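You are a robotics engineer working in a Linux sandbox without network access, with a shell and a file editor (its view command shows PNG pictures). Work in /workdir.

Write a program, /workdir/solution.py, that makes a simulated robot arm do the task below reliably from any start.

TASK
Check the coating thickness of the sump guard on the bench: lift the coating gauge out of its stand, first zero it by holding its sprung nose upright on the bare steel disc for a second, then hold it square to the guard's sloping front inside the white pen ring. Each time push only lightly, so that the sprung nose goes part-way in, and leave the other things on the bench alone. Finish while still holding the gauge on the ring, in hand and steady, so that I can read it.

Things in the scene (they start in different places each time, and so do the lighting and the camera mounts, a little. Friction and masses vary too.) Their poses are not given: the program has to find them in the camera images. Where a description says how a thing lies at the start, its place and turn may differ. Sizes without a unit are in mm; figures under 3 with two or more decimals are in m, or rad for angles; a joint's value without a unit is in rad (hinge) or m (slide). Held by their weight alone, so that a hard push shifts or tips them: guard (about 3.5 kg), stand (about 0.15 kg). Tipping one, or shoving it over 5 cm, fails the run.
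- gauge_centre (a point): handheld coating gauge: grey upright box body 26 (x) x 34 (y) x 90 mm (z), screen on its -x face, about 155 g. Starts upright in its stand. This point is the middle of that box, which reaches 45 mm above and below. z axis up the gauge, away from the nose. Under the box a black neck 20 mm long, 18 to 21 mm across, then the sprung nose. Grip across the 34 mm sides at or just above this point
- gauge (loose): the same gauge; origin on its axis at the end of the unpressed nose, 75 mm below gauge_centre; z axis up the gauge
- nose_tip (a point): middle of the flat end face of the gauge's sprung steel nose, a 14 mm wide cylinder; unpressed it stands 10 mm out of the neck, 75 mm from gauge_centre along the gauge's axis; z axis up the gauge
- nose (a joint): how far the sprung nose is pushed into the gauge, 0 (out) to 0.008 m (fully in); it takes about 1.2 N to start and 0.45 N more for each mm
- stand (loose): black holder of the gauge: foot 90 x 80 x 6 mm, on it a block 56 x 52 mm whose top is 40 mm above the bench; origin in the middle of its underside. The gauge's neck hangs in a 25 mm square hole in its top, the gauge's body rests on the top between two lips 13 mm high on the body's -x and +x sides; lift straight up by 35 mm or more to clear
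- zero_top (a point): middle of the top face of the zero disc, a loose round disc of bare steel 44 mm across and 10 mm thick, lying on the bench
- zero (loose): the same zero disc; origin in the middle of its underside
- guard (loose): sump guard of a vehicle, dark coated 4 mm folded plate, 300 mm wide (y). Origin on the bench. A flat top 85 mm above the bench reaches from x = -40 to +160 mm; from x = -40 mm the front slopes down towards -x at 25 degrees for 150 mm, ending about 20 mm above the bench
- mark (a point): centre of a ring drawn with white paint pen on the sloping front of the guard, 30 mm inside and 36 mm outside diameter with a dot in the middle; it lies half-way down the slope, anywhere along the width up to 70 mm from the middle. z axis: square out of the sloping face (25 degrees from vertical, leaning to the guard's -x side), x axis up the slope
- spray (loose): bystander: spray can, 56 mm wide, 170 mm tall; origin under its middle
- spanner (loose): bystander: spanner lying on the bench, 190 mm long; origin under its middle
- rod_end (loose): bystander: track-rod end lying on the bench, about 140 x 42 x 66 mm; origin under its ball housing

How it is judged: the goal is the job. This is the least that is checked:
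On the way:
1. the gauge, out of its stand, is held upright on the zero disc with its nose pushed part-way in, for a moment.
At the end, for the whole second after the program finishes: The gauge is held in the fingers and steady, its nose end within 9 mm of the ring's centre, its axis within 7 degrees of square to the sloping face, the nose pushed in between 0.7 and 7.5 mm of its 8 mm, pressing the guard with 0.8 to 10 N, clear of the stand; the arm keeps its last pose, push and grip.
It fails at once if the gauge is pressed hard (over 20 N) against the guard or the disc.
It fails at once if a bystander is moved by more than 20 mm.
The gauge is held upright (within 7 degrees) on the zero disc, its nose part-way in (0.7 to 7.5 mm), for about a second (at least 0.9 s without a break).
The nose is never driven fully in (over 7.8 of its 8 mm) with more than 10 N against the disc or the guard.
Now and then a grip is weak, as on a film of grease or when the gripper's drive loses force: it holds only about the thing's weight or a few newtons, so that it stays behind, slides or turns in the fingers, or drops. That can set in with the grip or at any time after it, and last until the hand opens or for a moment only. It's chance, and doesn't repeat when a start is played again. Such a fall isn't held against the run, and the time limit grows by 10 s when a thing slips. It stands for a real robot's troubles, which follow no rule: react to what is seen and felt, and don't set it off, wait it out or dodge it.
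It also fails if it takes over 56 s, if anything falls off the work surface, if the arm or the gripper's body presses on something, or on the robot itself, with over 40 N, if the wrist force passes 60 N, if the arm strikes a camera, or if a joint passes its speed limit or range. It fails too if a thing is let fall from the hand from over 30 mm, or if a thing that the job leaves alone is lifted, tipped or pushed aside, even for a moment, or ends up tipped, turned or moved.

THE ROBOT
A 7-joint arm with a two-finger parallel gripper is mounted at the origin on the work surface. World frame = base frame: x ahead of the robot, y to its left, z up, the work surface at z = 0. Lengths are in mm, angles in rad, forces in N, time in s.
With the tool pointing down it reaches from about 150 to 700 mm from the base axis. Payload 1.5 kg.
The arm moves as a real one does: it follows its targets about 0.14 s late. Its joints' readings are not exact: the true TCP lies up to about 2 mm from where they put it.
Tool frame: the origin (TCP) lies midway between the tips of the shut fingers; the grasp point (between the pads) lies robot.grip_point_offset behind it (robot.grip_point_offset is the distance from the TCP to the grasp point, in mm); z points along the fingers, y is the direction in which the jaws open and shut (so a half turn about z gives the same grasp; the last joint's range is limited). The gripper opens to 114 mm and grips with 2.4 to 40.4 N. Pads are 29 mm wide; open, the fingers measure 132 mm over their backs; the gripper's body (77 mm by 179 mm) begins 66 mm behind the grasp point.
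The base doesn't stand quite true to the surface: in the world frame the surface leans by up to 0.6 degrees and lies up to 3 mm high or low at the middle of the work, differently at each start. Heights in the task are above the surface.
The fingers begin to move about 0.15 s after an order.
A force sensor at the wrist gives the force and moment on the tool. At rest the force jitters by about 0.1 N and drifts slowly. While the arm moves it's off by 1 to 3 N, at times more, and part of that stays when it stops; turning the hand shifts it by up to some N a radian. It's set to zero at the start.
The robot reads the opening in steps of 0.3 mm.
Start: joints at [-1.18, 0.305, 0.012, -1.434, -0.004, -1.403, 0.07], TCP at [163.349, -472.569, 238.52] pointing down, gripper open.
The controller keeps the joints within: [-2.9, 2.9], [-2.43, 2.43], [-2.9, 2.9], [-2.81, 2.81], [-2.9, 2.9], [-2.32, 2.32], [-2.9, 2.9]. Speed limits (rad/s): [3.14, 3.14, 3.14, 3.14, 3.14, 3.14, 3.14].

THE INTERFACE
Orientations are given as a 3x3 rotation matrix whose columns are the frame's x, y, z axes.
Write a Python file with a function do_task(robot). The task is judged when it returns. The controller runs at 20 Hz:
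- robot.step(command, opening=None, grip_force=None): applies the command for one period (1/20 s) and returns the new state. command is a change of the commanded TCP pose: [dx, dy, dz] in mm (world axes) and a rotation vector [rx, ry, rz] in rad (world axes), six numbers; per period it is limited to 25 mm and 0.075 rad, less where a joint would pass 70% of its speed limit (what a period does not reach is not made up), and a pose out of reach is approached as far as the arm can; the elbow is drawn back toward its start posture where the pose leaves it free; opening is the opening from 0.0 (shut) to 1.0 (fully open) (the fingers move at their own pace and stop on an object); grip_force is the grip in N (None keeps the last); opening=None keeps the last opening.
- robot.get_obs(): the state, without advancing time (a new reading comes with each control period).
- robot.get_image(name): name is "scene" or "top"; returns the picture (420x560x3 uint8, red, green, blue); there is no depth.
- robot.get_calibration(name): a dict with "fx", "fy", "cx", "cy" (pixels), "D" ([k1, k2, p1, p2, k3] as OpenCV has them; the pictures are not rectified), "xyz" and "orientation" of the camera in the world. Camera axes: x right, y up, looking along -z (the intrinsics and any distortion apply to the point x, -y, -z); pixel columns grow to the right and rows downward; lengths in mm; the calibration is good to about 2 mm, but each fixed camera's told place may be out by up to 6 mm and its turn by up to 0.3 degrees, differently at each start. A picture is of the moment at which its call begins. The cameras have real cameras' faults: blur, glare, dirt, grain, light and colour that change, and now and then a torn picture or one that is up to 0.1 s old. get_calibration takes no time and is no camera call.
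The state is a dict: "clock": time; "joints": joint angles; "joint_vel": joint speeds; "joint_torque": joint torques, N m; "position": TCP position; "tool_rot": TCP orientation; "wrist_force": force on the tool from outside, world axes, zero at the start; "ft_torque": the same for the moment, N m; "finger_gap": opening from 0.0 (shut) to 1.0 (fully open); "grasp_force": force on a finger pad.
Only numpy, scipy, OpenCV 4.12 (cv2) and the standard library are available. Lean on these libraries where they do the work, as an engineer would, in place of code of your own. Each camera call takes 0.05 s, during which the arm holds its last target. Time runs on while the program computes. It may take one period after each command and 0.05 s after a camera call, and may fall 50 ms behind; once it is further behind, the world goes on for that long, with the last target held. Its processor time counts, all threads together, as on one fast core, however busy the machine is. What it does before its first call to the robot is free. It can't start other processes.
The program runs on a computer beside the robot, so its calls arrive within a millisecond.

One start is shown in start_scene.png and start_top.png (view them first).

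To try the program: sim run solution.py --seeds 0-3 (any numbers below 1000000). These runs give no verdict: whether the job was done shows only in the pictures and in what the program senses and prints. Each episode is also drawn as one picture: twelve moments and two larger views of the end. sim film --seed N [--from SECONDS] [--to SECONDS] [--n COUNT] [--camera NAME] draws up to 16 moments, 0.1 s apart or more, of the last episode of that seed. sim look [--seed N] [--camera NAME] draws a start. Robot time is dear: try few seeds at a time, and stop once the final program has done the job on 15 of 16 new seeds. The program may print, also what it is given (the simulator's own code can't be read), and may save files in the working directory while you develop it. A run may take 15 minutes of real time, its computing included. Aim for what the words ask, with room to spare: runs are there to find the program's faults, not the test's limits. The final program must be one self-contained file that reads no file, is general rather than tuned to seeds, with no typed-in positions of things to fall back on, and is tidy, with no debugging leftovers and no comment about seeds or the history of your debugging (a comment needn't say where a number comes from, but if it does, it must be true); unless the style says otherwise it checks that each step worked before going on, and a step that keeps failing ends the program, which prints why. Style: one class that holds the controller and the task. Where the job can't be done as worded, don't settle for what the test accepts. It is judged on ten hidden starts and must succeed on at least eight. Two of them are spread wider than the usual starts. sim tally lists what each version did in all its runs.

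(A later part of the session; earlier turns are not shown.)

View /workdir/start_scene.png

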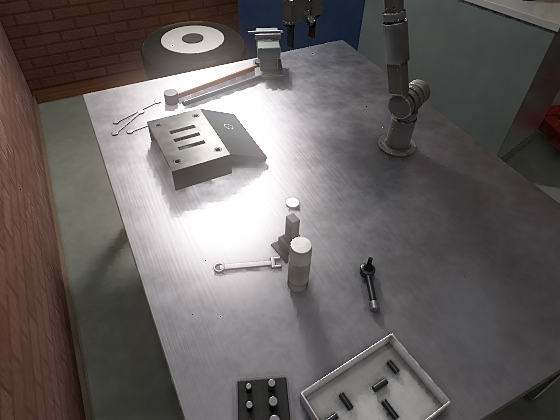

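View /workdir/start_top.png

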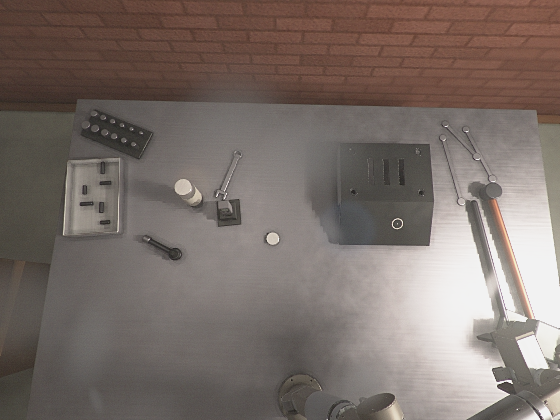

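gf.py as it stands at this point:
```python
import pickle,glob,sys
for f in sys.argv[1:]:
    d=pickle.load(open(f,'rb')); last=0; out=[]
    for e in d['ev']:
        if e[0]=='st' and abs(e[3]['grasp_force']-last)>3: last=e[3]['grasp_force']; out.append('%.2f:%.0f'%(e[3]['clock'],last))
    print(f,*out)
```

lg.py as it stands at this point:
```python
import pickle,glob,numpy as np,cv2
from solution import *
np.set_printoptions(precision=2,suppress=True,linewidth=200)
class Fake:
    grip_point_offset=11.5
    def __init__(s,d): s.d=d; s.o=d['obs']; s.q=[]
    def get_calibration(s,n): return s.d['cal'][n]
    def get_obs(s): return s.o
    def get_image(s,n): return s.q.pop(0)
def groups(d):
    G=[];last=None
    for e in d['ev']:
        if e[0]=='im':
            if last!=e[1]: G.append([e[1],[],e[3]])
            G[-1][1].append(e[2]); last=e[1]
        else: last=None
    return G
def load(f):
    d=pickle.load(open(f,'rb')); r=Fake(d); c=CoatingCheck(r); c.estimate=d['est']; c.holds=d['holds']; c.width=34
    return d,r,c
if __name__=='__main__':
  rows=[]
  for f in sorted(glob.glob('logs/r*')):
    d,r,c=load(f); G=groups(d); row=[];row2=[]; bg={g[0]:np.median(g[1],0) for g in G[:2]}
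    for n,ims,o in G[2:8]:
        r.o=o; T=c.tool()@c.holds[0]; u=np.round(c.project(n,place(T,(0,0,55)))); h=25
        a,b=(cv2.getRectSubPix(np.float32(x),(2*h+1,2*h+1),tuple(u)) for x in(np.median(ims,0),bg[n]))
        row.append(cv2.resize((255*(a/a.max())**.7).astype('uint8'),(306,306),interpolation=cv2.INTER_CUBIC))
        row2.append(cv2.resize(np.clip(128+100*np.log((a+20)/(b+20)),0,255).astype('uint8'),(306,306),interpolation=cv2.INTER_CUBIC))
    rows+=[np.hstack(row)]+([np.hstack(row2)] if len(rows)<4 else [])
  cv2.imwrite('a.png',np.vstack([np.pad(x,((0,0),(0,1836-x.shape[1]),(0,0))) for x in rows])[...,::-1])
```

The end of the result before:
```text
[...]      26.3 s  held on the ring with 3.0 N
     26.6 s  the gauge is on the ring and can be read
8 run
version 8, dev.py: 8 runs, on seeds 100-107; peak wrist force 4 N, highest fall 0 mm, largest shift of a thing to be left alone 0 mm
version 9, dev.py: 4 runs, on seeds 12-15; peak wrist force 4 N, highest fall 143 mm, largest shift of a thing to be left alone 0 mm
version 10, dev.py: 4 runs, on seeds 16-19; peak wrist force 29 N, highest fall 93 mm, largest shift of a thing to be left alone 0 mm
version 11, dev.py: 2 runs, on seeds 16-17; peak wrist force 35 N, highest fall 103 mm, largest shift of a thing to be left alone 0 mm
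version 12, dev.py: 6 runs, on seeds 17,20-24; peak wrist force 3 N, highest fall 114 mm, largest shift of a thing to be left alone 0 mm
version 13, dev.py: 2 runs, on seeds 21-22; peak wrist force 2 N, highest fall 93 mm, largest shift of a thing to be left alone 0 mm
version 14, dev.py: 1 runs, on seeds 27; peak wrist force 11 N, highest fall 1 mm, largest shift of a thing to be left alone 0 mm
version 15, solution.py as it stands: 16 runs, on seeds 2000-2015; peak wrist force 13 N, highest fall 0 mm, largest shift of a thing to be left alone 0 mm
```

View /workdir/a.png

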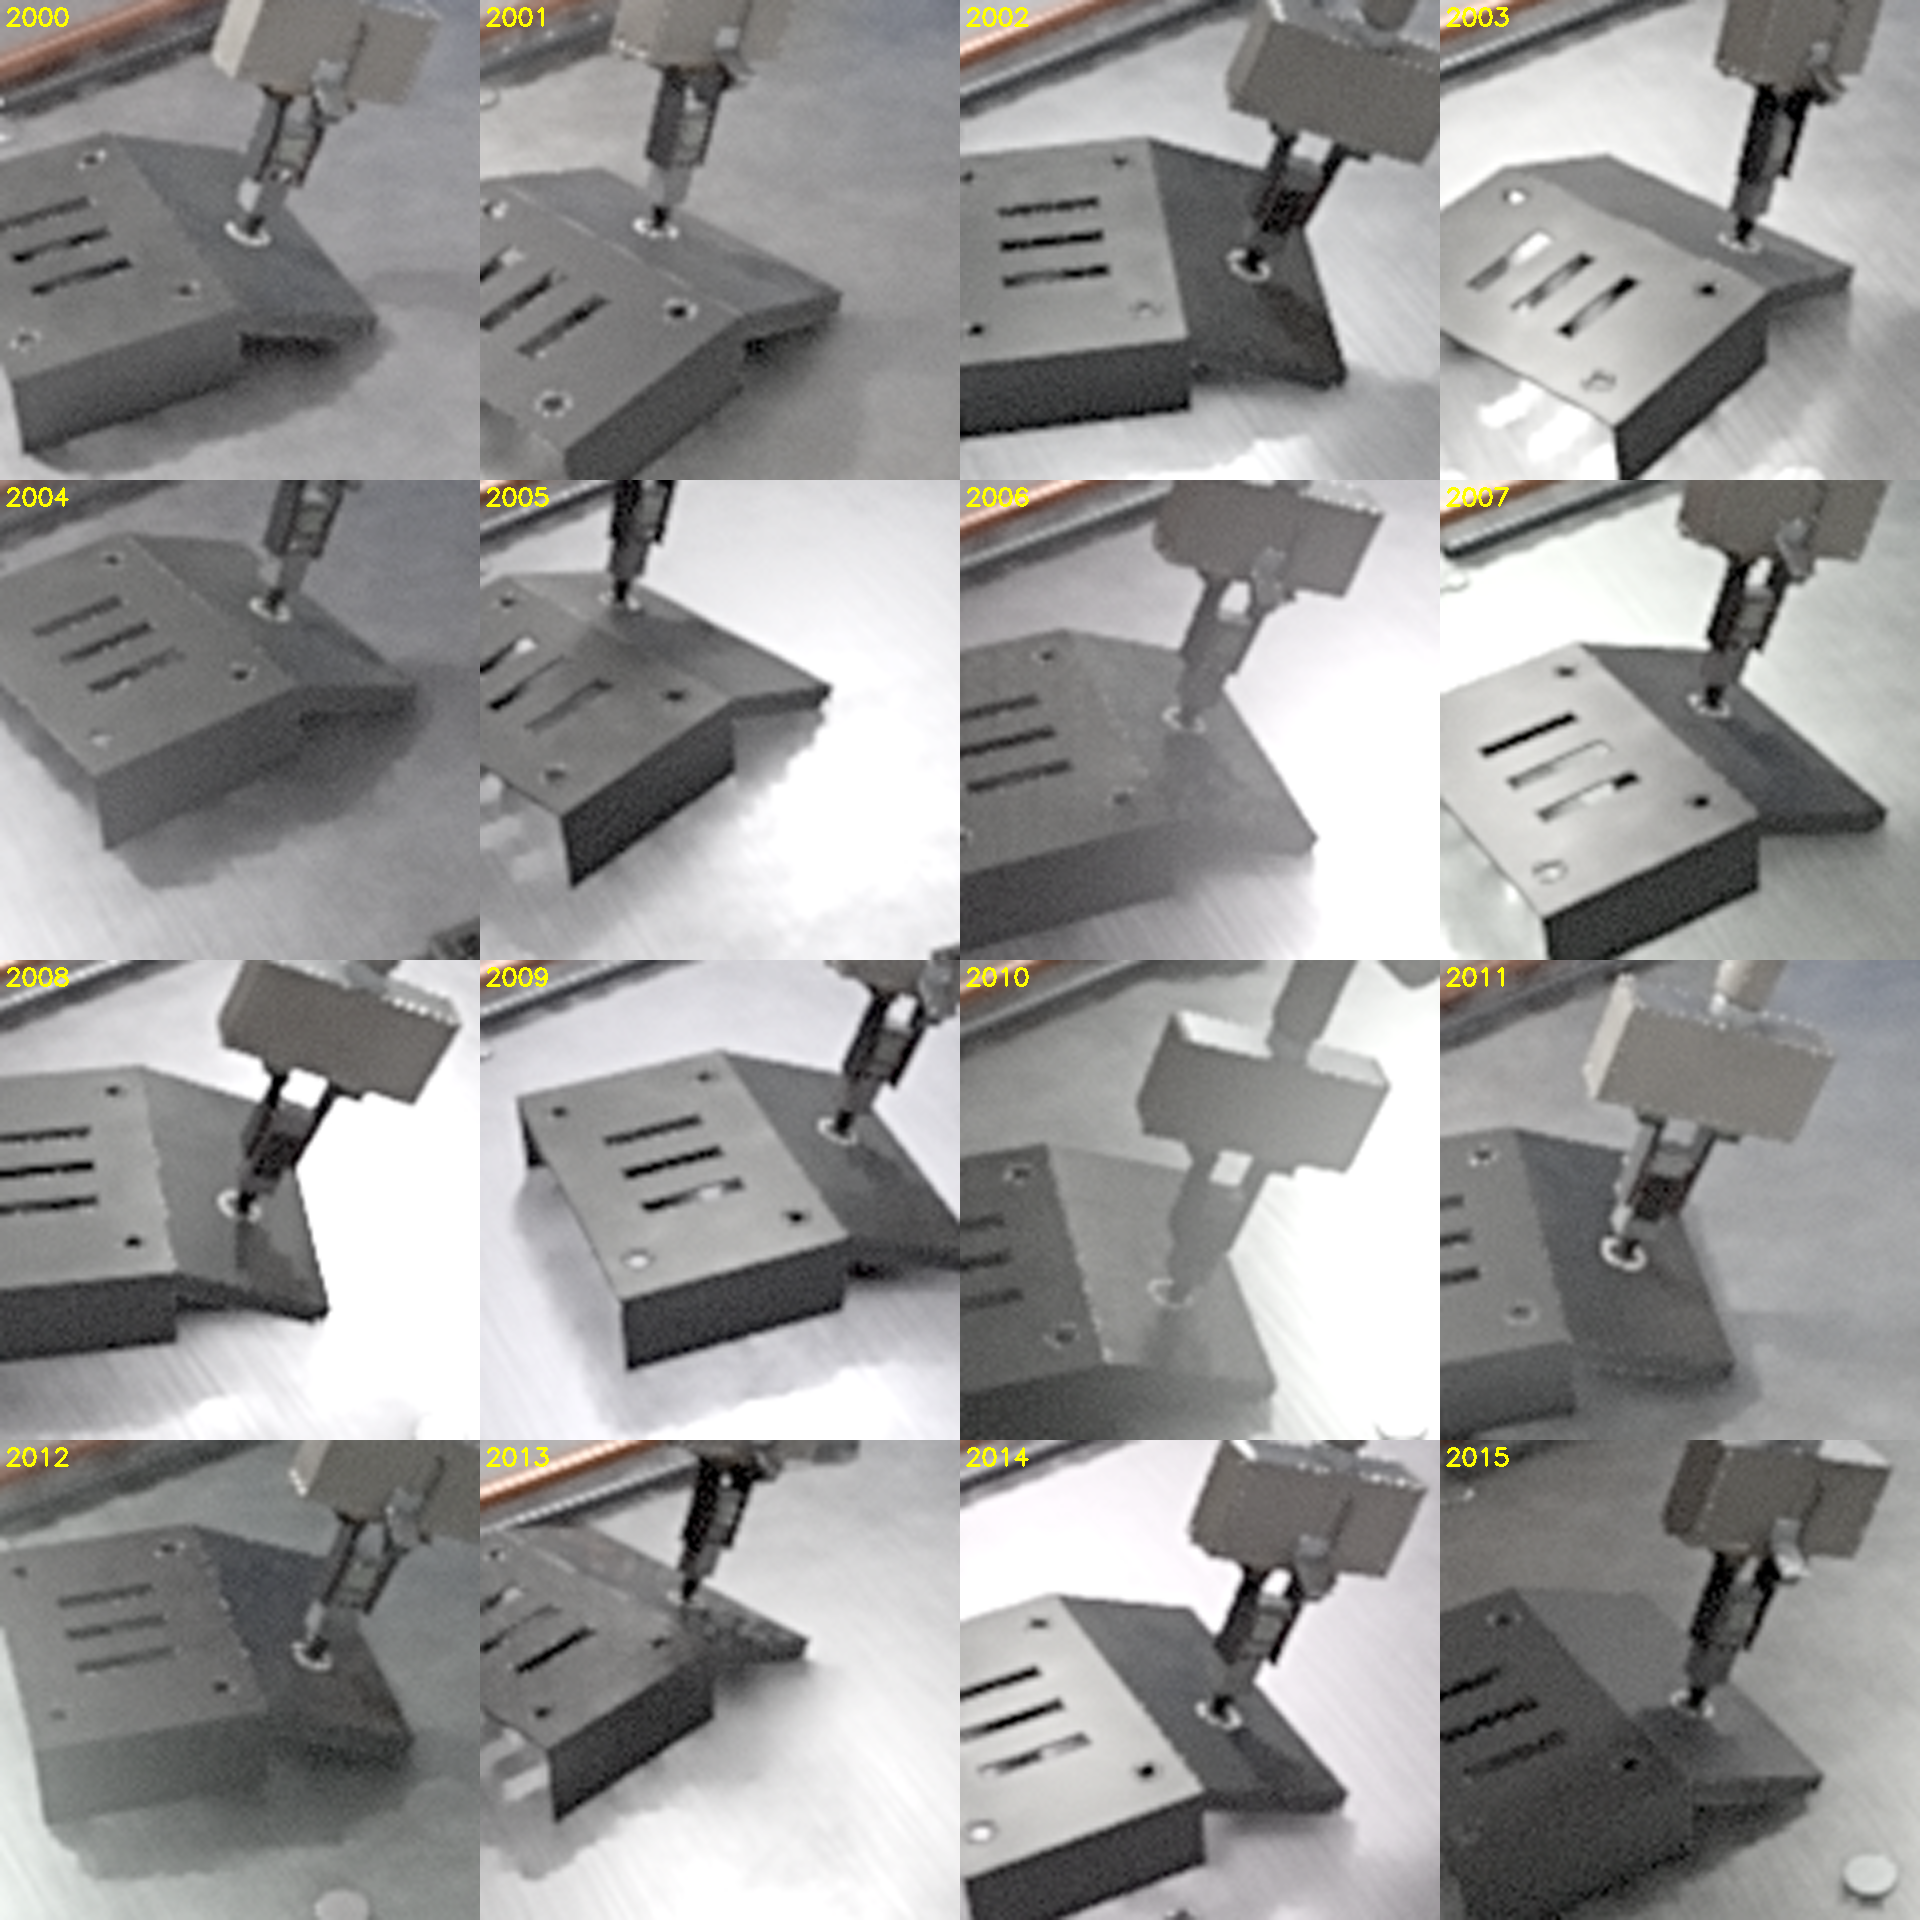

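```bash
cd /workdir; mv logs/* old/; (cat solution.py wrap.txt; cat <<'E'
def _stop(self,*a): raise ValueError('collected')
CoatingCheck.put_back=_stop; CoatingCheck.press=_stop
E
) > dev.py; sim run dev.py --seeds 2013-2014 | grep "slip\|logs"; python3 gf.py logs/r*; cat > t12.py <<'E'
from lg import *
import sys
rows=[]
for f in sys.argv[1:]:
    d,r,c=load(f); G=groups(d); row=[]
    r.q=G[0][1]+G[1][1]; r.o=G[0][2]; c=CoatingCheck(r); c.survey(); c.width=34; c.new_hold(d['holds'][0],(4,.5,3,.015))
    st=[e[3] for e in d['ev'] if e[0]=='st' and e[3]['grasp_force']>30][5]; r.o=st; c.add_contact('stand',c.tool(),10,(1.,0,1.))
    print({k:v for k,v in c.estimate.items()}); c.adjust(); print(c.estimate['hold',0])
    for n,ims,o in [G[1]]+G[2:4]:
        r.o=o; r.q=list(ims); tool=c.tool(); T=tool@c.hold()
        if not row: T=c.pose('stand')@frame((0,0,10))
        else:
            e=c.held_evidence(tool); m=c.seen_slip(e,tool); s,sh,D=c.held_shift(e,T); g=combinations(np.arange(-4,4.1,.25),np.arange(-4,4.1,.25)); sc=c.gauge_scores(e,T,g@D,.5)
            print('%.0f'%s,D@sh,'free %.0f'%sc.max(),g[sc.argmax()],None if m is None else ((m-c.hold())[:3,3],np.degrees(turn_between(c.hold(),m))))
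        u=np.round(c.project(n,place(T,(0,0,45)))); h=25
        a=cv2.getRectSubPix(np.float32(np.mean(ims,0)),(2*h+1,)*2,tuple(u)); a=(a-a.min())/(np.percentile(a,97)-a.min())
        im=cv2.resize(np.clip(240*a**.6,0,255).astype('uint8'),(561,561),interpolation=cv2.INTER_CUBIC)
        for p in c.gauge_patches(n,T,.2)[0]: cv2.polylines(im,[cv2.convexHull(np.int32((p-u+25.5)*11))],True,(255,0,0))
        row.append(im)
    while len(row)<3: row.append(row[0]*0)
    rows.append(np.hstack(row))
cv2.imwrite('a.png',np.vstack(rows)[...,::-1])
E
python3 t12.py logs/r*
```

View /workdir/a.png

```text
     12.1 s  zero: the gauge has slipped in the fingers, by 11 mm at its nose
    logs/r220460201.pk after 1 s: dF [ 0.06 -0.07  0.3 ] gap 33.9 hold [array([-0.  ,  0.  , -0.01, -0.  ])] nose in ring [298.81 454.17   4.7 ]
     10.9 s  zero: the gauge has slipped in the fingers, by 11 mm at its nose
    logs/r220457326.pk after 1 s: dF [-0.19 -0.25  0.27] gap 33.9 hold [array([-0.1 , -0.  ,  0.08, -0.  ])] nose in ring [115.34 360.2   90.74]
logs/r220457326.pk 6.61:39
logs/r220460201.pk 7.10:37 7.15:40
{'top': array([-0.76, -1.64,  3.74, -0.  , -0.  , -0.  ]), 'scene': array([ 0.75,  1.67, -0.57,  0.  , -0.  , -0.  ]), 'bench': array([-1.14,  0.  , -0.  ]), 'guard': array([ 655.93, -128.54,    0.03,   39.99]), 'can': array([647.45, 403.74]), 'stand': array([430.76, 194.37,   0.34]), 'disc': array([596.67, 272.49]), ('hold', 0): array([0., 0., 0., 0.])}
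[-0.26  0.   -0.12 -0.  ]
224 [1.4 1.2] free 421 [2.75 1.5 ] (array([ 6.56, -0.  , -7.88]), array([ 0., -1., -0.]))
270 [1.4 1.6] free 498 [2.75 1.5 ] (array([ 7.,  0., -8.]), array([-0.,  0.,  0.]))
{'top': array([ 1.71, -0.68,  1.97, -0.  , -0.  ,  0.  ]), 'scene': array([-1.76,  0.71,  0.41,  0.  ,  0.  , -0.  ]), 'bench': array([-0.86, -0.  , -0.  ]), 'guard': array([ 621.64, -336.23,    0.4 ,   47.52]), 'can': array([640.43, 350.52]), 'stand': array([393.74, 308.72,   1.04]), 'disc': array([566.24, 188.54]), ('hold', 0): array([0., 0., 0., 0.])}
[ 0.05  0.   -0.09  0.  ]
360 [1.4 0.8] free 557 [2.5  0.75] (array([ 6.08,  0.  , -6.74]), array([ 0., -2.,  0.]))
366 [1.4 0.8] free 589 [2.5 1. ] (array([ 6.08, -0.  , -6.74]), array([ 0., -2., -0.]))
```

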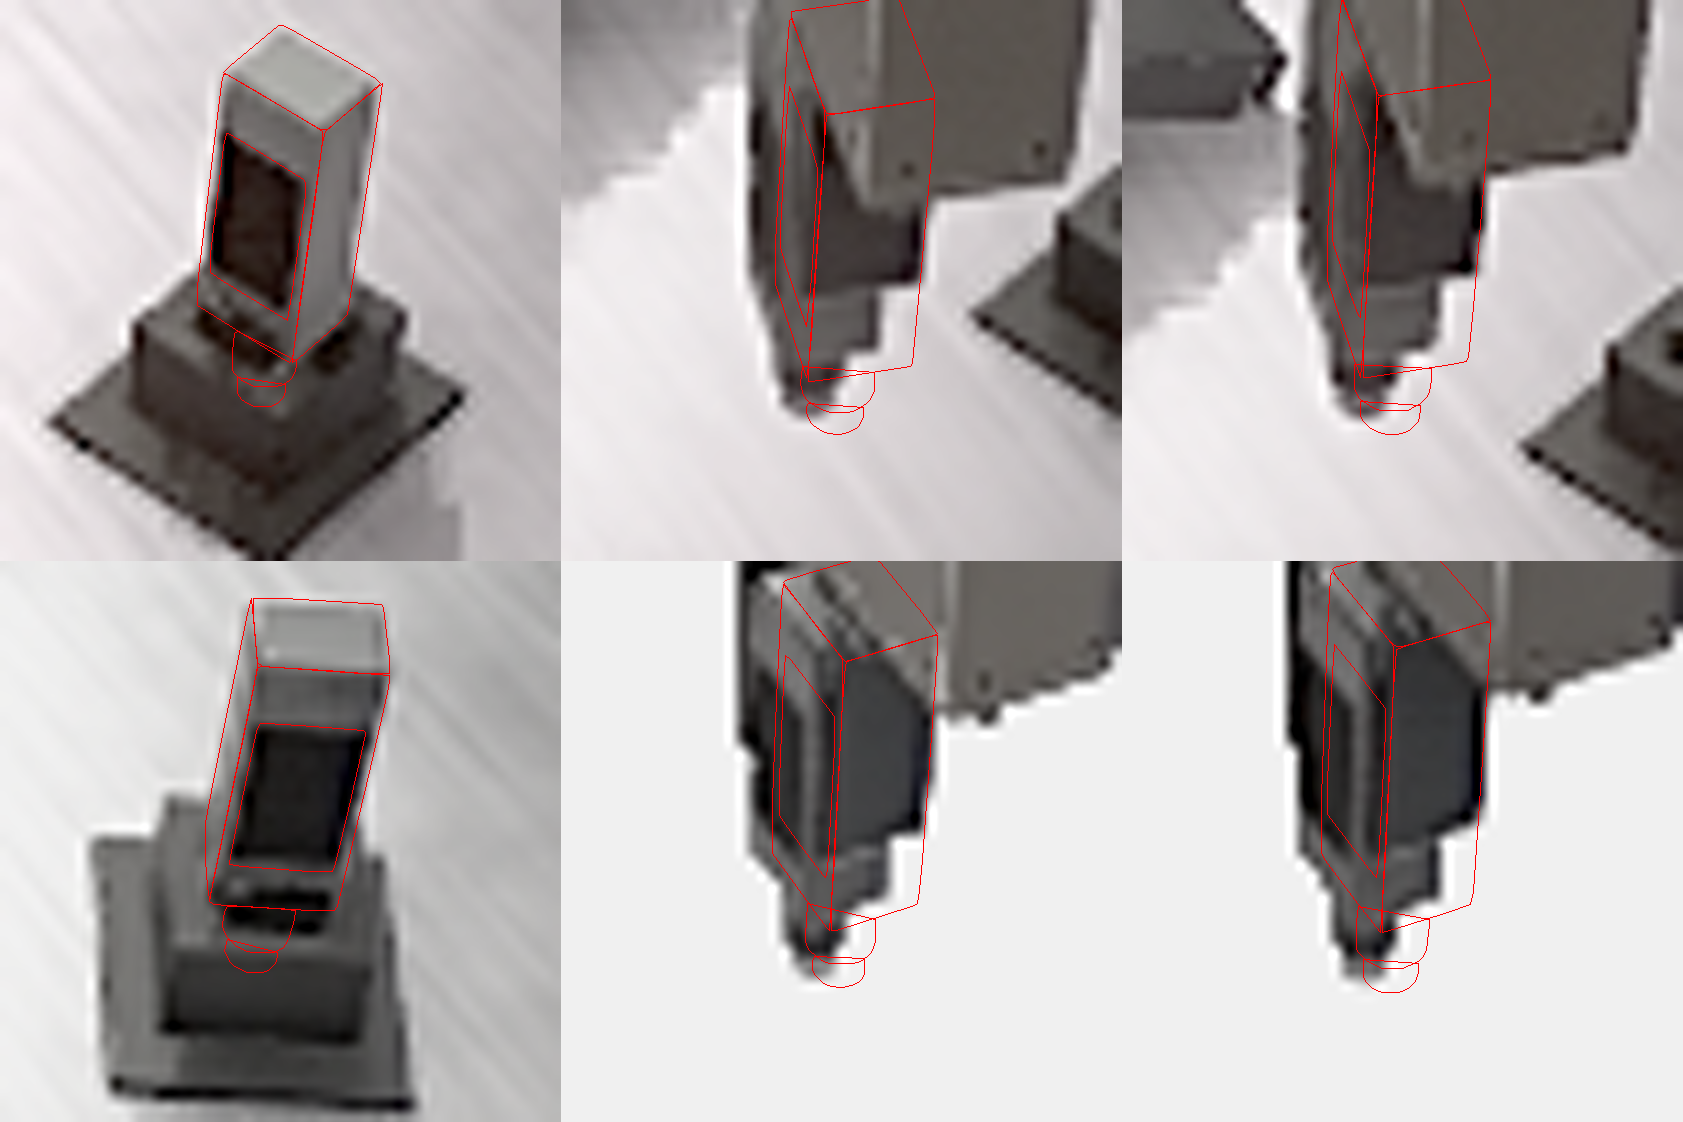

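```bash
cd /workdir && cat -n solution.py | sed -n 1,520p
```

```bash
cd /workdir && cat -n solution.py | sed -n 520,1000p
```

```bash
cd /workdir && cat t12.py lg.py wrap.txt m.py; ls logs; sim tally
```

```text
     1	"""Lift a coating gauge out of its stand, zero it on the steel disc, hold it on the guard's pen ring.
     2	
     3	Outline models of the things are fitted to both cameras. The same least-squares fit estimates the
     4	cameras' errors, the bench plane and the gauge's pose in the hand, and it is repeated after every
     5	further look or touch. The nose's travel is read from its spring's force curve.
     6	Lengths are in mm, angles in rad, forces in N; poses are 4x4 matrices.
     7	"""
     8	from collections import Counter
     9	from itertools import product
    10	from operator import itemgetter
    11	
    12	import cv2
    13	import numpy as np
    14	from scipy import ndimage
    15	from scipy.optimize import least_squares
    16	from scipy.spatial.transform import Rotation
    17	
    18	cv2.setNumThreads(1)
    19	
    20	CAMERAS = ("top", "scene")
    21	PERIOD = 0.05
    22	START_TCP = (163.349, -472.569, 238.52)
    23	JOINT_LIMITS = np.array([2.9, 2.43, 2.9, 2.81, 2.9, 2.32, 2.9])
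    24	SHOULDER_HEIGHT, UPPER_ARM, FOREARM, WRIST_TO_TCP = 202.0, 438.0, 372.0, 319.0  # fitted to the arm's readings
    25	FULL_OPENING, APPROACH_OPENING = 114.0, 68.0
    26	GRIP_FORCE = 40.0
    27	PAD_PIVOT = 25.0  # from the TCP back to about the middle of the pads' contact with the gauge
    28	TIME_LIMIT = 56.0
    29	TRIES = 4
    30	
    31	SLOPE = np.radians(25)
    32	RING_X, RING_Z = -40 - 75 * np.cos(SLOPE), 85 - 75 * np.sin(SLOPE)
    33	GAUGE_CENTRE = 75.0  # above the end of the nose
    34	NOSE_IN_STAND = 10.0  # height of the end of the nose while the gauge is in its stand
    35	CARRY_HEIGHT = 125.0  # of the nose; clears everything but the spray can
    36	CAN_RADIUS, CAN_HEIGHT = 28.0, 170.0
    37	PRELOAD, SPRING_RATE = 1.2, 0.45
    38	PRESS_DEPTH = 4.0
    39	
    40	# The bench is searched on a grid that covers the arm's reach and a margin for the can.
    41	CELL = 2.0
    42	GRID = np.dstack(np.meshgrid(np.arange(0, 900, CELL), np.arange(-700, 700, CELL), indexing="ij"))
    43	IN_REACH = (np.linalg.norm(GRID, axis=2) > 150) & (np.linalg.norm(GRID, axis=2) < 800)
    44	
    45	
    46	def turn(vector):
    47	    return cv2.Rodrigues(np.asarray(vector, float))[0]
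    48	
    49	
    50	def turn_between(start, end):
    51	    return Rotation.from_matrix(end[:3, :3] @ start[:3, :3].T).as_rotvec()
    52	
    53	
    54	def frame(position=(0, 0, 0), rotation=(0, 0, 0)):
    55	    pose = np.eye(4)
    56	    pose[:3, :3], pose[:3, 3] = turn(rotation), position
    57	    return pose
    58	
    59	
    60	def place(pose, points):
    61	    return np.asarray(points, float) @ pose[:3, :3].T + pose[:3, 3]
    62	
    63	
    64	def box(size_x, size_y, low, high):
    65	    return np.array([(x * size_x / 2, y * size_y / 2, z) for x in (-1, 1) for y in (-1, 1) for z in (low, high)])
    66	
    67	
    68	def cylinder(radius, *levels):
    69	    angles = np.linspace(0, 2 * np.pi, 32, endpoint=False)
    70	    return np.array([(radius * np.cos(a), radius * np.sin(a), z) for a in angles for z in levels])
    71	
    72	
    73	def plate(*profile):
    74	    return np.array([(x, y, z) for x, z in profile for y in (-150, 150)])
    75	
    76	
    77	# Each shape is a list of convex solids; seen from above, later ones hide earlier ones.
    78	SHAPES = {
    79	    "guard": [plate((160, 85), (-40, 85)), plate((-40, 85), (2 * RING_X + 40, 2 * RING_Z - 85))],
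    80	    "ring": [cylinder(16.5, 0)],
    81	    "stand": [box(90, 80, 0, 6), box(56, 52, 6, 40), box(26, 34, 40, 130)],
    82	    "disc": [cylinder(22, 0)],
    83	    "can": [cylinder(CAN_RADIUS, 0, CAN_HEIGHT)],
    84	    "gauge": [cylinder(7, 0, 10), cylinder(9, 10, 32), box(25, 33, 32, 120)],  # less its rounded edges
    85	}
    86	
    87	
    88	def sample(image, pixels):
    89	    pixels = np.asarray(pixels, np.float32)
    90	    values = cv2.remap(image, pixels.reshape(-1, pixels.shape[-2], 2), None, cv2.INTER_LINEAR,
    91	                       borderMode=cv2.BORDER_REPLICATE)
    92	    return values.reshape(pixels.shape[:-1] + image.shape[2:])
    93	
    94	
    95	def peaks(score, count):
    96	    rows, cols = np.nonzero(score == cv2.dilate(score, np.ones((19, 19))))
    97	    order = np.argsort(-score[rows, cols])[:count]
    98	    return list(zip(rows[order], cols[order]))
    99	
   100	
   101	def band(inner, outer):
   102	    """Kernel that averages over an annulus on the search grid."""
   103	    radius = np.hypot(*np.mgrid[-40:41, -40:41]) * CELL
   104	    mask = (radius >= inner) & (radius <= outer)
   105	    return np.float32(mask / mask.sum())
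   106	
   107	
   108	def combinations(*axes):
   109	    return np.array(list(product(*axes)), float)
   110	
   111	
   112	def fill(shape, polygons):
   113	    """A mask of some convex polygons, each grown by about a pixel."""
   114	    mask = np.zeros(shape, np.uint8)
   115	    for polygon in polygons:
   116	        cv2.fillConvexPoly(mask, np.int32(polygon * 16), 1, shift=4)
   117	    return cv2.dilate(mask, cv2.getStructuringElement(cv2.MORPH_CROSS, (3, 3)))
   118	
   119	
   120	def outside(polygon, pixels):
   121	    """How far pixels lie outside a convex polygon's sides; negative within it."""
   122	    sides = np.roll(polygon, -1, axis=0) - polygon
   123	    normals = sides[:, ::-1] * (1, -1) / np.hypot(*sides.T)[:, None]
   124	    return (pixels @ normals.T - (polygon * normals).sum(1)).max(-1)
   125	
   126	
   127	def edge_score(gradient, normals):
   128	    """Near 1 on an edge with the given normal, 0 on average on plain ground or texture."""
   129	    gx, gy, nx, ny = gradient[..., 0], gradient[..., 1], normals[..., 0], normals[..., 1]
   130	    return np.tanh(np.abs(gx * nx + gy * ny) / 0.05) - np.tanh(np.abs(gx * ny - gy * nx) / 0.05)
   131	
   132	
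   133	def nose_depth(travel, force):
   134	    """Fit the spring's force curve to an approach: (how far the nose is in, force with the nose free)."""
   135	    travel, force = np.asarray(travel), np.asarray(force)
   136	    depth = travel - np.append(travel[6:], np.inf)[:, None]
   137	    rest = force - np.where(depth >= 0, PRELOAD + SPRING_RATE * np.maximum(depth, 0), 0)
   138	    best = rest.var(1).argmin()
   139	    return max(depth[best, -1], 0.0), rest[best].mean()
   140	
   141	
   142	def rough_joints(tool):
   143	    """Joint angles for a tool pose with the elbow upright, ignoring the links' small sideways offsets."""
   144	    wrist = place(tool, (0, 0, -WRIST_TO_TCP)) - (0, 0, SHOULDER_HEIGHT)
   145	    bend = np.arccos(np.clip((wrist @ wrist - UPPER_ARM ** 2 - FOREARM ** 2) / (2 * UPPER_ARM * FOREARM), -1, 1))
   146	    base = np.arctan2(wrist[1], wrist[0])
   147	    shoulder = (np.arctan2(np.hypot(*wrist[:2]), wrist[2])
   148	                - np.arctan2(FOREARM * np.sin(bend), UPPER_ARM + FOREARM * np.cos(bend)))
   149	    forearm = turn((0, 0, base)) @ turn((0, shoulder + bend, 0))
   150	    roll, pitch, spin = Rotation.from_matrix(forearm.T @ tool[:3, :3] @ turn((0, 0, np.pi))).as_euler("ZYZ")
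   151	    return np.array([base, shoulder, 0, -bend, roll, -pitch, spin])
   152	
   153	
   154	def drawn_in(tool):
   155	    """A waypoint moved towards the base as far as is needed to keep the elbow bent."""
   156	    tool = tool.copy()
   157	    while rough_joints(tool)[3] > -0.4 and np.linalg.norm(tool[:2, 3]) > 300:
   158	        tool[:2, 3] *= 0.995
   159	    return tool
   160	
   161	
   162	class CoatingCheck:
   163	    def __init__(self, robot):
   164	        self.robot = robot
   165	        self.calibration = {camera: robot.get_calibration(camera) for camera in CAMERAS}
   166	        self.home = self.tool()
   167	        self.home[:3, 3] = START_TCP
   168	        self.target = self.home.copy()  # the commanded tool pose
   169	        self.grasp_point = frame((0, 0, -robot.grip_point_offset))
   170	        self.palm = robot.grip_point_offset + 66  # from the TCP back to the gripper's body
   171	        self.background = {}  # the pictures before the arm moved
   172	        self.width = None  # of the gauge between the pads; None while the hand is empty
   173	        self.holds = []  # gauge poses in the tool frame, one for each grip or slip
   174	        self.seat = None  # tool pose and hold with which the gauge left its stand
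   175	        self.in_stand, self.slipped, self.zeroed, self.measured = True, False, False, False
   176	        self.estimate, self.prior = {}, {}
   177	        self.sightings, self.contacts = {}, []
   178	        self.looks = 0
   179	        for camera in CAMERAS:
   180	            self.assume(camera, np.zeros(6), [3] * 3 + [0.0025] * 3)
   181	        self.assume("bench", np.zeros(3), [1.8, 0.005, 0.005])
   182	
   183	    def say(self, text):
   184	        print(f"{self.robot.get_obs()['clock']:5.1f} s  {text}")
   185	
   186	    # ---- the estimate of the scene
   187	
   188	    def assume(self, name, value, spread):
   189	        self.estimate[name] = np.array(value, float)
   190	        self.prior[name] = (np.array(value, float), np.array(spread, float))
   191	
   192	    def forget(self, name):
   193	        self.sightings = {key: sighting for key, sighting in self.sightings.items() if key[1] != name}
   194	        self.contacts = [contact for contact in self.contacts if contact[0] != name]
   195	
   196	    def on_bench(self, x, y, yaw=0.0):
   197	        height, slope_x, slope_y = self.estimate["bench"]
   198	        origin = (x, y, height + slope_x * (x - 450) + slope_y * y)
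   199	        return frame(origin, (slope_y, -slope_x, 0)) @ frame(rotation=(0, 0, yaw))
   200	
   201	    def pose(self, name):
   202	        if name == "ring":
   203	            return self.pose("guard") @ frame((RING_X, self.estimate["guard"][3], RING_Z), (0, -SLOPE, 0))
   204	        if name == "disc":
   205	            return self.on_bench(*self.estimate[name]) @ frame((0, 0, 10))
   206	        return self.on_bench(*self.estimate[name][:3])
   207	
   208	    def slid(self, hold, x, y, z, pitch):
   209	        """A hold after the gauge has slid, and turned between the pads."""
   210	        return frame((x, y, z - PAD_PIVOT), (0, pitch, 0)) @ frame((0, 0, PAD_PIVOT)) @ hold
   211	
   212	    def hold(self, index=None):
   213	        index = len(self.holds) - 1 if index is None else index
   214	        return self.slid(self.holds[index], *self.estimate["hold", index])
   215	
   216	    def new_hold(self, hold, spread):
   217	        self.assume(("hold", len(self.holds)), np.zeros(4), spread)
   218	        self.holds.append(hold)
   219	
   220	    def add_contact(self, name, tool, height, weight):
   221	        """Note that, with the tool at this pose, the free nose's end was at this height on a thing's axis."""
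   222	        self.contacts.append((name, tool, len(self.holds) - 1, (0, 0, height), np.array(weight)))
   223	
   224	    def adjust(self):
   225	        """Fit all estimates to all sightings and contacts so far."""
   226	        names = list(self.estimate)
   227	        centre, spread = (np.concatenate([self.prior[name][i] for name in names]) for i in (0, 1))
   228	        cuts = np.cumsum([len(self.estimate[name]) for name in names])[:-1]
   229	
   230	        def residuals(scaled):
   231	            self.estimate.update(zip(names, np.split(centre + scaled * spread, cuts)))
   232	            parts = [scaled]
   233	            for camera, pose_of, points, pixels, normals, weight in self.sightings.values():
   234	                miss = ((self.project(camera, place(pose_of(), points)) - pixels) * normals).sum(1)
   235	                parts.append(weight * miss / (1 + (miss / 0.6) ** 2) ** 0.25)
   236	            for name, tool, index, point, weight in self.contacts:
   237	                miss = weight * ((np.linalg.inv(self.pose(name)) @ tool @ self.hold(index))[:3, 3] - point)
   238	                parts.append(miss / (1 + (miss / 3) ** 2) ** 0.25)
   239	            return np.concatenate(parts)
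   240	
   241	        start = (np.concatenate([self.estimate[name] for name in names]) - centre) / spread
   242	        residuals(least_squares(residuals, start, ftol=1e-3, max_nfev=8).x)
   243	
   244	    # ---- cameras
   245	
   246	    def look(self, camera, count):
   247	        """The median of several pictures, which drops torn or stale ones, and its gradients."""
   248	        pictures = [cv2.cvtColor(self.robot.get_image(camera), cv2.COLOR_RGB2GRAY) for _ in range(count)]
   249	        grey = np.median(pictures, axis=0).astype(np.float32)
   250	        smooth = cv2.GaussianBlur(grey, (0, 0), 0.6)
   251	        log = np.log(smooth + 20)
   252	        gradient = np.dstack([cv2.Scharr(log, -1, 1, 0), cv2.Scharr(log, -1, 0, 1)]) / 32
   253	        self.looks += 1
   254	        return dict(camera=camera, number=self.looks, grey=grey, log=log, gradient=gradient,
   255	                    spline=ndimage.spline_filter(smooth, mode="nearest"))
   256	
   257	    def camera_pose(self, camera):
   258	        told, error = self.calibration[camera], self.estimate[camera]
   259	        return told["xyz"] + error[:3], turn(error[3:]) @ told["orientation"]
   260	
   261	    def project(self, camera, points):
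   262	        lens, (eye, axes) = self.calibration[camera], self.camera_pose(camera)
   263	        local = (points - eye) @ axes
   264	        return local[..., :2] / local[..., 2:] * (-lens["fx"], lens["fy"]) + (lens["cx"], lens["cy"])
   265	
   266	    def unproject(self, camera, pixel, height):
   267	        lens, (eye, axes) = self.calibration[camera], self.camera_pose(camera)
   268	        ray = axes @ ((pixel[0] - lens["cx"]) / lens["fx"], (lens["cy"] - pixel[1]) / lens["fy"], -1)
   269	        return eye + ray * (height - eye[2]) / ray[2]
   270	
   271	    def plan_view(self, view, height):
   272	        """The picture resampled on the search grid at a given height."""
   273	        return sample(view["log"], self.project(view["camera"], np.dstack([GRID, np.full(GRID.shape[:2], height)])))
   274	
   275	    def hull(self, camera, solid, pose):
   276	        """The corners of a solid's silhouette, in its own frame and in the picture."""
   277	        pixels = self.project(camera, place(pose, solid))
   278	        order = cv2.convexHull(pixels.astype(np.float32), returnPoints=False).ravel()
   279	        return solid[order], pixels[order]
   280	
   281	    def outline(self, camera, name, pose, covers=()):
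   282	        """Visible points of a shape's outline: in its own frame, in the picture, and their normals there."""
   283	        hulls = [self.hull(camera, solid, pose) for solid in SHAPES[name]]
   284	        parts = []
   285	        for i, (corners, pixels) in enumerate(hulls):
   286	            edges, sides = (np.roll(ring, -1, axis=0) - ring for ring in (corners, pixels))
   287	            lengths = np.hypot(*sides.T)
   288	            run = np.r_[0, np.cumsum(lengths)]
< truncated lines 289-301 >
...""
   302	        _, pixels, normals = self.outline(view["camera"], name, pose, covers)
   303	        if len(pixels) < 8:
   304	            return 0.0, np.zeros(2)
   305	        shifts = combinations(*[np.arange(-reach, reach + step / 2, step)] * 2)
   306	        if name == "ring":
   307	            scores = sample(view["log"], pixels + shifts[:, None]).mean(1)
   308	        else:
   309	            scores = edge_score(sample(view["gradient"], pixels + shifts[:, None]), normals).mean(1)
   310	        return scores.max(), shifts[scores.argmax()]
   311	
   312	    def sight(self, view, name, pose_of, reach, covers):
   313	        """Measure a shape's outline to a fraction of a pixel and keep it for the fit."""
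   314	        points, pixels, normals = self.outline(view["camera"], name, pose_of(), covers)
   315	        if len(points) < 8:
   316	            return
   317	        pixels = pixels + self.match(view, name, pose_of(), reach, covers, 0.5)[1]
   318	        steps = np.linspace(-1.5, 1.5, 31)
   319	        scan = pixels[:, None] + steps[:, None] * normals[:, None]
   320	        grey = ndimage.map_coordinates(view["spline"], [scan[..., 1], scan[..., 0]], prefilter=False, mode="nearest")
   321	        if name == "ring":
   322	            strength = (grey - grey.min(1, keepdims=True)) / 2
   323	        else:
   324	            strength = np.abs(np.gradient(grey, steps, axis=1))
   325	        best = strength.argmax(1)
   326	        weight = np.tanh(10 * strength.max(1) / (grey.mean(1) + 20)) * (best > 0) * (best < len(steps) - 1)
   327	        # Errors along one outline are correlated, so a long one counts no more than 24 points.
   328	        weight *= min(1, np.sqrt(24 / len(points))) * (1.2 if name == "guard" else 2.0)
   329	        found = scan[np.arange(len(scan)), best]
   330	        self.sightings[view["number"], name] = (view["camera"], pose_of, points, found, normals, weight)
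   331	
   332	    # ---- finding the things on the bench
   333	
   334	    def circle_scores(self, view, radius, height):
   335	        plan = self.plan_view(view, height)
   336	        gradient = np.dstack([cv2.Scharr(plan, -1, 0, 1), cv2.Scharr(plan, -1, 1, 0)]) / 21
   337	        score = np.zeros_like(plan)
   338	        for angle in np.linspace(0, np.pi, 12, endpoint=False):
   339	            normal = np.float32([np.cos(angle), np.sin(angle)])
   340	            edge = edge_score(gradient, normal)
   341	            for row, col in (normal * radius / CELL, -normal * radius / CELL):
   342	                score += cv2.warpAffine(edge, np.float32([[1, 0, col], [0, 1, row]]), plan.shape[::-1]) / 24
   343	        return score
   344	
   345	    def best_placing(self, views, name, x, y, yaws, reach, covers):
   346	        """The best (score over both cameras, x, y, yaw) of a thing standing near (x, y)."""
   347	        placings = []
   348	        for yaw in yaws:
   349	            pose = self.on_bench(x, y, yaw)
   350	            score, shift = self.match(views["top"], name, pose, reach, covers["top"])
   351	            spot = self.unproject("top", self.project("top", pose[:3, 3]) + shift, pose[2, 3])[:2]
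   352	            score += self.match(views["scene"], name, self.on_bench(*spot, yaw), 3, covers["scene"])[0]
   353	            placings.append((score, *spot, yaw))
   354	        return max(placings)
   355	
   356	    def find_guard(self, view):
   357	        """Find thin bright rings, then the guard's outline around one of them."""
   358	        plan = self.plan_view(view, RING_Z)
   359	        ridge = np.tanh((cv2.GaussianBlur(plan, (0, 0), 0.8) - cv2.GaussianBlur(plan, (0, 0), 2.5)) / 0.04)
   360	        ringness = cv2.filter2D(ridge, -1, band(14, 18) - (band(5, 11) + band(21, 26)) / 2)
   361	        offsets = np.arange(-80, 81, 3.0)
   362	        points = self.outline("top", "guard", np.eye(4))[0][::2]
   363	        along = np.where(np.abs(points[:, 1:2]) > 149.9, np.diff(points, axis=0, append=points[:1]), (0, 1, 0))
   364	        about_ring = points - np.array([(RING_X, offset, 0) for offset in offsets])[:, None]
   365	        placings = []
   366	        for cell in peaks(ringness * IN_REACH, 3):
   367	            for yaw in np.radians(np.arange(-180, 180, 2)):
   368	                pose = self.on_bench(*GRID[cell], yaw)
   369	                pixels = self.project("top", place(pose, about_ring))
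   370	                normals = (self.project("top", place(pose, about_ring[0] + along)) - pixels[0])[:, ::-1] * (1, -1)
   371	                normals /= np.linalg.norm(normals, axis=1, keepdims=True)
   372	                scores = edge_score(sample(view["gradient"], pixels), normals).mean(1)
   373	                offset = offsets[scores.argmax()]
   374	                origin = place(pose, (-RING_X, -offset, 0))
   375	                placings.append((scores.max() + ringness[cell] / 2, *origin[:2], yaw, offset))
   376	        return max(placings)
   377	
   378	    def find_can(self, views):
   379	        cells = peaks(self.circle_scores(views["top"], CAN_RADIUS, CAN_HEIGHT) * self.off_guard(), 40)
   380	        uncovered = dict.fromkeys(CAMERAS, ())
   381	        return max(self.best_placing(views, "can", *GRID[cell], [0], 7, uncovered) for cell in cells)[:3]
   382	
   383	    def find_stand(self, views):
   384	        darkness = cv2.filter2D(self.plan_view(views["top"], 6), -1, band(62, 75) - band(20, 40))
   385	        covers, yaws = self.can_covers(), np.radians(np.arange(-90, 90, 6))
   386	        _, x, y, yaw = max(self.best_placing(views, "stand", *GRID[cell], yaws, 5, covers)
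   387	                           for cell in peaks(darkness * IN_REACH * self.off_guard(), 5))
   388	        # The foot is nearly square, so compare the two ways round at a finer step.
   389	        yaws = [yaw + quarter + fine for quarter in (0, np.pi / 2) for fine in np.radians(np.arange(-4, 5, 2))]
   390	        return self.best_placing(views, "stand", x, y, yaws, 2, covers)
   391	
   392	    def find_disc(self, view):
   393	        brightness = cv2.filter2D(self.plan_view(view, 10), -1, band(0, 16) - band(28, 40))
   394	        free = IN_REACH & self.off_guard() & (brightness > -0.1)  # the rod end's ball is round too, but dark
   395	        free &= np.linalg.norm(GRID - self.estimate["stand"][:2], axis=2) > 55
   396	        free &= outside(self.can_covers()["top"][0], self.project("top", np.dstack([GRID, 0 * GRID[..., 0]]))) > 0
   397	        scores = self.circle_scores(view, 22, 10) * free
   398	        cell = peaks(scores, 1)[0]
   399	        return (scores[cell], *GRID[cell])
   400	
   401	    def can_covers(self):
   402	        return {camera: [self.hull(camera, SHAPES["can"][0], self.pose("can"))[1]] for camera in CAMERAS}
   403	
   404	    def off_guard(self):
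   405	        local = (GRID - self.estimate["guard"][:2]) @ self.pose("guard")[:2, :2]
   406	        return (np.abs(local[..., 0] + 8) > 180) | (np.abs(local[..., 1]) > 162)
   407	
   408	    def accept(self, name, placing, least_score):
   409	        score, *values = placing
   410	        self.assume(name, values, [50, 50, 1, 50][:len(values)])
   411	        if score < least_score:
   412	            self.say(f"cannot make out the {name} (score {score:.2f})")
   413	        return score >= least_score
   414	
   415	    def survey(self):
   416	        for _ in range(TRIES):
   417	            views = {camera: self.look(camera, 5) for camera in CAMERAS}
   418	            if (self.accept("guard", self.find_guard(views["top"]), 0.9)
   419	                    and self.accept("can", self.find_can(views), 0.45)
   420	                    and self.accept("stand", self.find_stand(views), 0.45)
   421	                    and self.accept("disc", self.find_disc(views["top"]), 0.36)):
   422	                break
   423	        else:
   424	            raise RuntimeError("the things on the bench were not all found")
   425	        self.background = views
   426	        for reach in (3, 0.5):
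   427	            for camera, covers in self.can_covers().items():
   428	                for name in ("guard", "ring", "stand", "disc"):
   429	                    self.sight(views[camera], name, lambda name=name: self.pose(name), reach, covers)
   430	            self.adjust()
   431	
   432	    # ---- seeing the gauge against the start pictures
   433	
   434	    def gauge_patches(self, camera, pose, spacing):
   435	        """Picture points of each evenly shaded patch of the gauge, and of a band around its silhouette."""
   436	        eye = place(np.linalg.inv(pose), self.camera_pose(camera)[0])
   437	        nose, neck, body = SHAPES["gauge"]
   438	        nearest = body[np.linalg.norm(body - eye, axis=1).argmin()]
   439	        faces = [body[body[:, axis] == nearest[axis]] for axis in range(3)]
   440	        panel = box(0, 27, 47, 100) + (nearest[0], 0, 0)  # the dark back, or the screen and keys
   441	        front_to_back = [panel, *faces, neck, nose] if eye[2] > 30 else [nose, neck, panel, *faces]
   442	        hulls = [self.hull(camera, solid, pose)[1] for solid in front_to_back]
   443	        low, high = np.vstack(hulls).min(0) - 4, np.vstack(hulls).max(0) + 4
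   444	        pixels = np.mgrid[low[0]:high[0]:spacing, low[1]:high[1]:spacing].reshape(2, -1).T
   445	        distances = np.array([outside(hull, pixels) for hull in hulls])
   446	        owner, distance = (distances < 0).argmax(0), distances.min(0)
   447	        patches = [pixels[(distance < 0) & (owner == i)] for i in range(len(hulls))]
   448	        return [patch for patch in patches if len(patch) > 3], pixels[(distance > 1.5) & (distance < 3.5)]
   449	
   450	    def unknown_ground(self, camera):
   451	        """Silhouettes within which the start picture says nothing about where the gauge is now."""
   452	        return [self.hull(camera, SHAPES["stand"][2], self.pose("stand"))[1], *self.can_covers()[camera]]
   453	
   454	    def evidence(self, view, hidden=(), neutral=()):
   455	        """A view with three layers added: grey level, misfit to the start picture, and which pixels count."""
   456	        camera, grey = view["camera"], view["grey"] + 5
   457	        background = self.background[camera]["grey"] + 5
   458	        # Changes of light and flicker bands are taken out row by row.
   459	        change = grey - background * np.median((grey / background)[:, 140:420], axis=1, keepdims=True)
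   460	        scale = 4 + 2 * np.median(np.abs(change))
   461	        misfit = np.log1p((change / scale) ** 2)
   462	        misfit = np.where(fill(grey.shape, neutral), np.minimum(misfit, 1), misfit)
   463	        counts = 1 - fill(grey.shape, [*hidden, *self.unknown_ground(camera)])
   464	        return dict(view, hidden=hidden, layers=np.dstack([grey / scale, misfit, counts]).astype(np.float32))
   465	
   466	    def held_evidence(self, tool):
   467	        """Evidence from a fresh scene picture, without the gripper's body and fingers."""
   468	        side = np.sign(place(np.linalg.inv(tool), self.camera_pose("scene")[0])[1])
   469	        near, far = (self.hull("scene", box(29, 11, -self.palm, 0) + (0, way * (self.width / 2 + 5.5), 0), tool)[1]
   470	                     for way in (side, -side))
   471	        hand = self.hull("scene", box(60, 179, -self.palm - 70, -self.palm), tool)[1]
   472	        return self.evidence(self.look("scene", 3), [near, hand], [far])
   473	
   474	    def gauge_scores(self, evidence, pose, shifts, spacing):
   475	        """For each shift in the picture, how much better the gauge explains it than the background alone."""
   476	        camera, layers = evidence["camera"], evidence["layers"]
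   477	        patches, surround = self.gauge_patches(camera, pose, spacing)
   478	        _, misfit, counts = np.moveaxis(sample(layers, surround + shifts[:, None]), -1, 0)
   479	        scores = -(np.maximum(misfit - 1, 0) * counts).sum(1)  # a soft shadow has no clean surround
   480	        for patch in patches:
   481	            grey, misfit, counts = np.moveaxis(sample(layers, patch + shifts[:, None]), -1, 0)
   482	            shade = (grey * counts).sum(1, keepdims=True) / (counts.sum(1, keepdims=True) + 1e-3)
   483	            scores += ((misfit - np.log1p((grey - shade) ** 2 / 2) - 0.5) * counts).sum(1)
   484	        return scores * spacing ** 2
   485	
   486	    def best_held_pose(self, evidence, poses, slides, spacing):
   487	        """The best (score, pose) among some poses of the held gauge, each tried with slides along its own axes."""
   488	        results = []
   489	        for pose in poses:
   490	            shifts = self.project("scene", place(pose, slides)) - self.project("scene", pose[:3, 3])
   491	            # The gauge turns between the pads far more readily than it slides sideways.
   492	            scores = self.gauge_scores(evidence, pose, shifts, spacing) * (1 - 0.01 * np.abs(slides[:, 0]))
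   493	            results.append((scores.max(), pose @ frame(slides[scores.argmax()])))
   494	        return max(results, key=itemgetter(0))
   495	
   496	    def held_shift(self, evidence, pose):
   497	        """The best score near the gauge's expected place, the picture shift, and the shift's two directions."""
   498	        nose, top = self.project("scene", place(pose, [(0, 0, 0), (0, 0, 100)]))
   499	        along = (top - nose) / np.linalg.norm(top - nose)
   500	        directions = np.array([(along[1], -along[0]), along])
   501	        shifts = combinations(np.arange(-1.4, 1.5, 0.2), np.arange(-2, 2.1, 0.4)) @ directions
   502	        scores = self.gauge_scores(evidence, pose, shifts, 0.5)
   503	        return scores.max(), shifts[scores.argmax()], directions
   504	
   505	    def seen_slip(self, evidence, tool):
   506	        """The new hold if the picture shows that the gauge has moved in the fingers, otherwise None."""
   507	        hold = self.hold()
   508	        unmoved = self.held_shift(evidence, tool @ hold)[0]
   509	        score, moved = 0, hold
   510	        coarse = (range(-60, 61, 4), combinations(range(-8, 9, 4), [0], range(-48, 25, 3)), 1.0)
   511	        fine = (range(-4, 5), combinations(range(-3, 4), [0], range(-3, 4)), 0.5)
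   512	        for degrees, slides, spacing in (coarse, fine):
   513	            poses = [tool @ self.slid(moved, 0, 0, 0, pitch) for pitch in np.radians(degrees)]
   514	            score, pose = self.best_held_pose(evidence, poses, slides, spacing)
   515	            moved = np.linalg.inv(tool) @ pose
   516	        old_edges, edges = (self.match(evidence, "gauge", tool @ each, 1, evidence["hidden"], 0.5)[0]
   517	                            for each in (hold, moved))
   518	        fits_better = score > 1.07 * max(unmoved, 0) + 20 and edges > old_edges - 0.02
   519	        return moved if fits_better and np.linalg.norm((moved - hold)[:3, 3]) > 4 else None
   520
```

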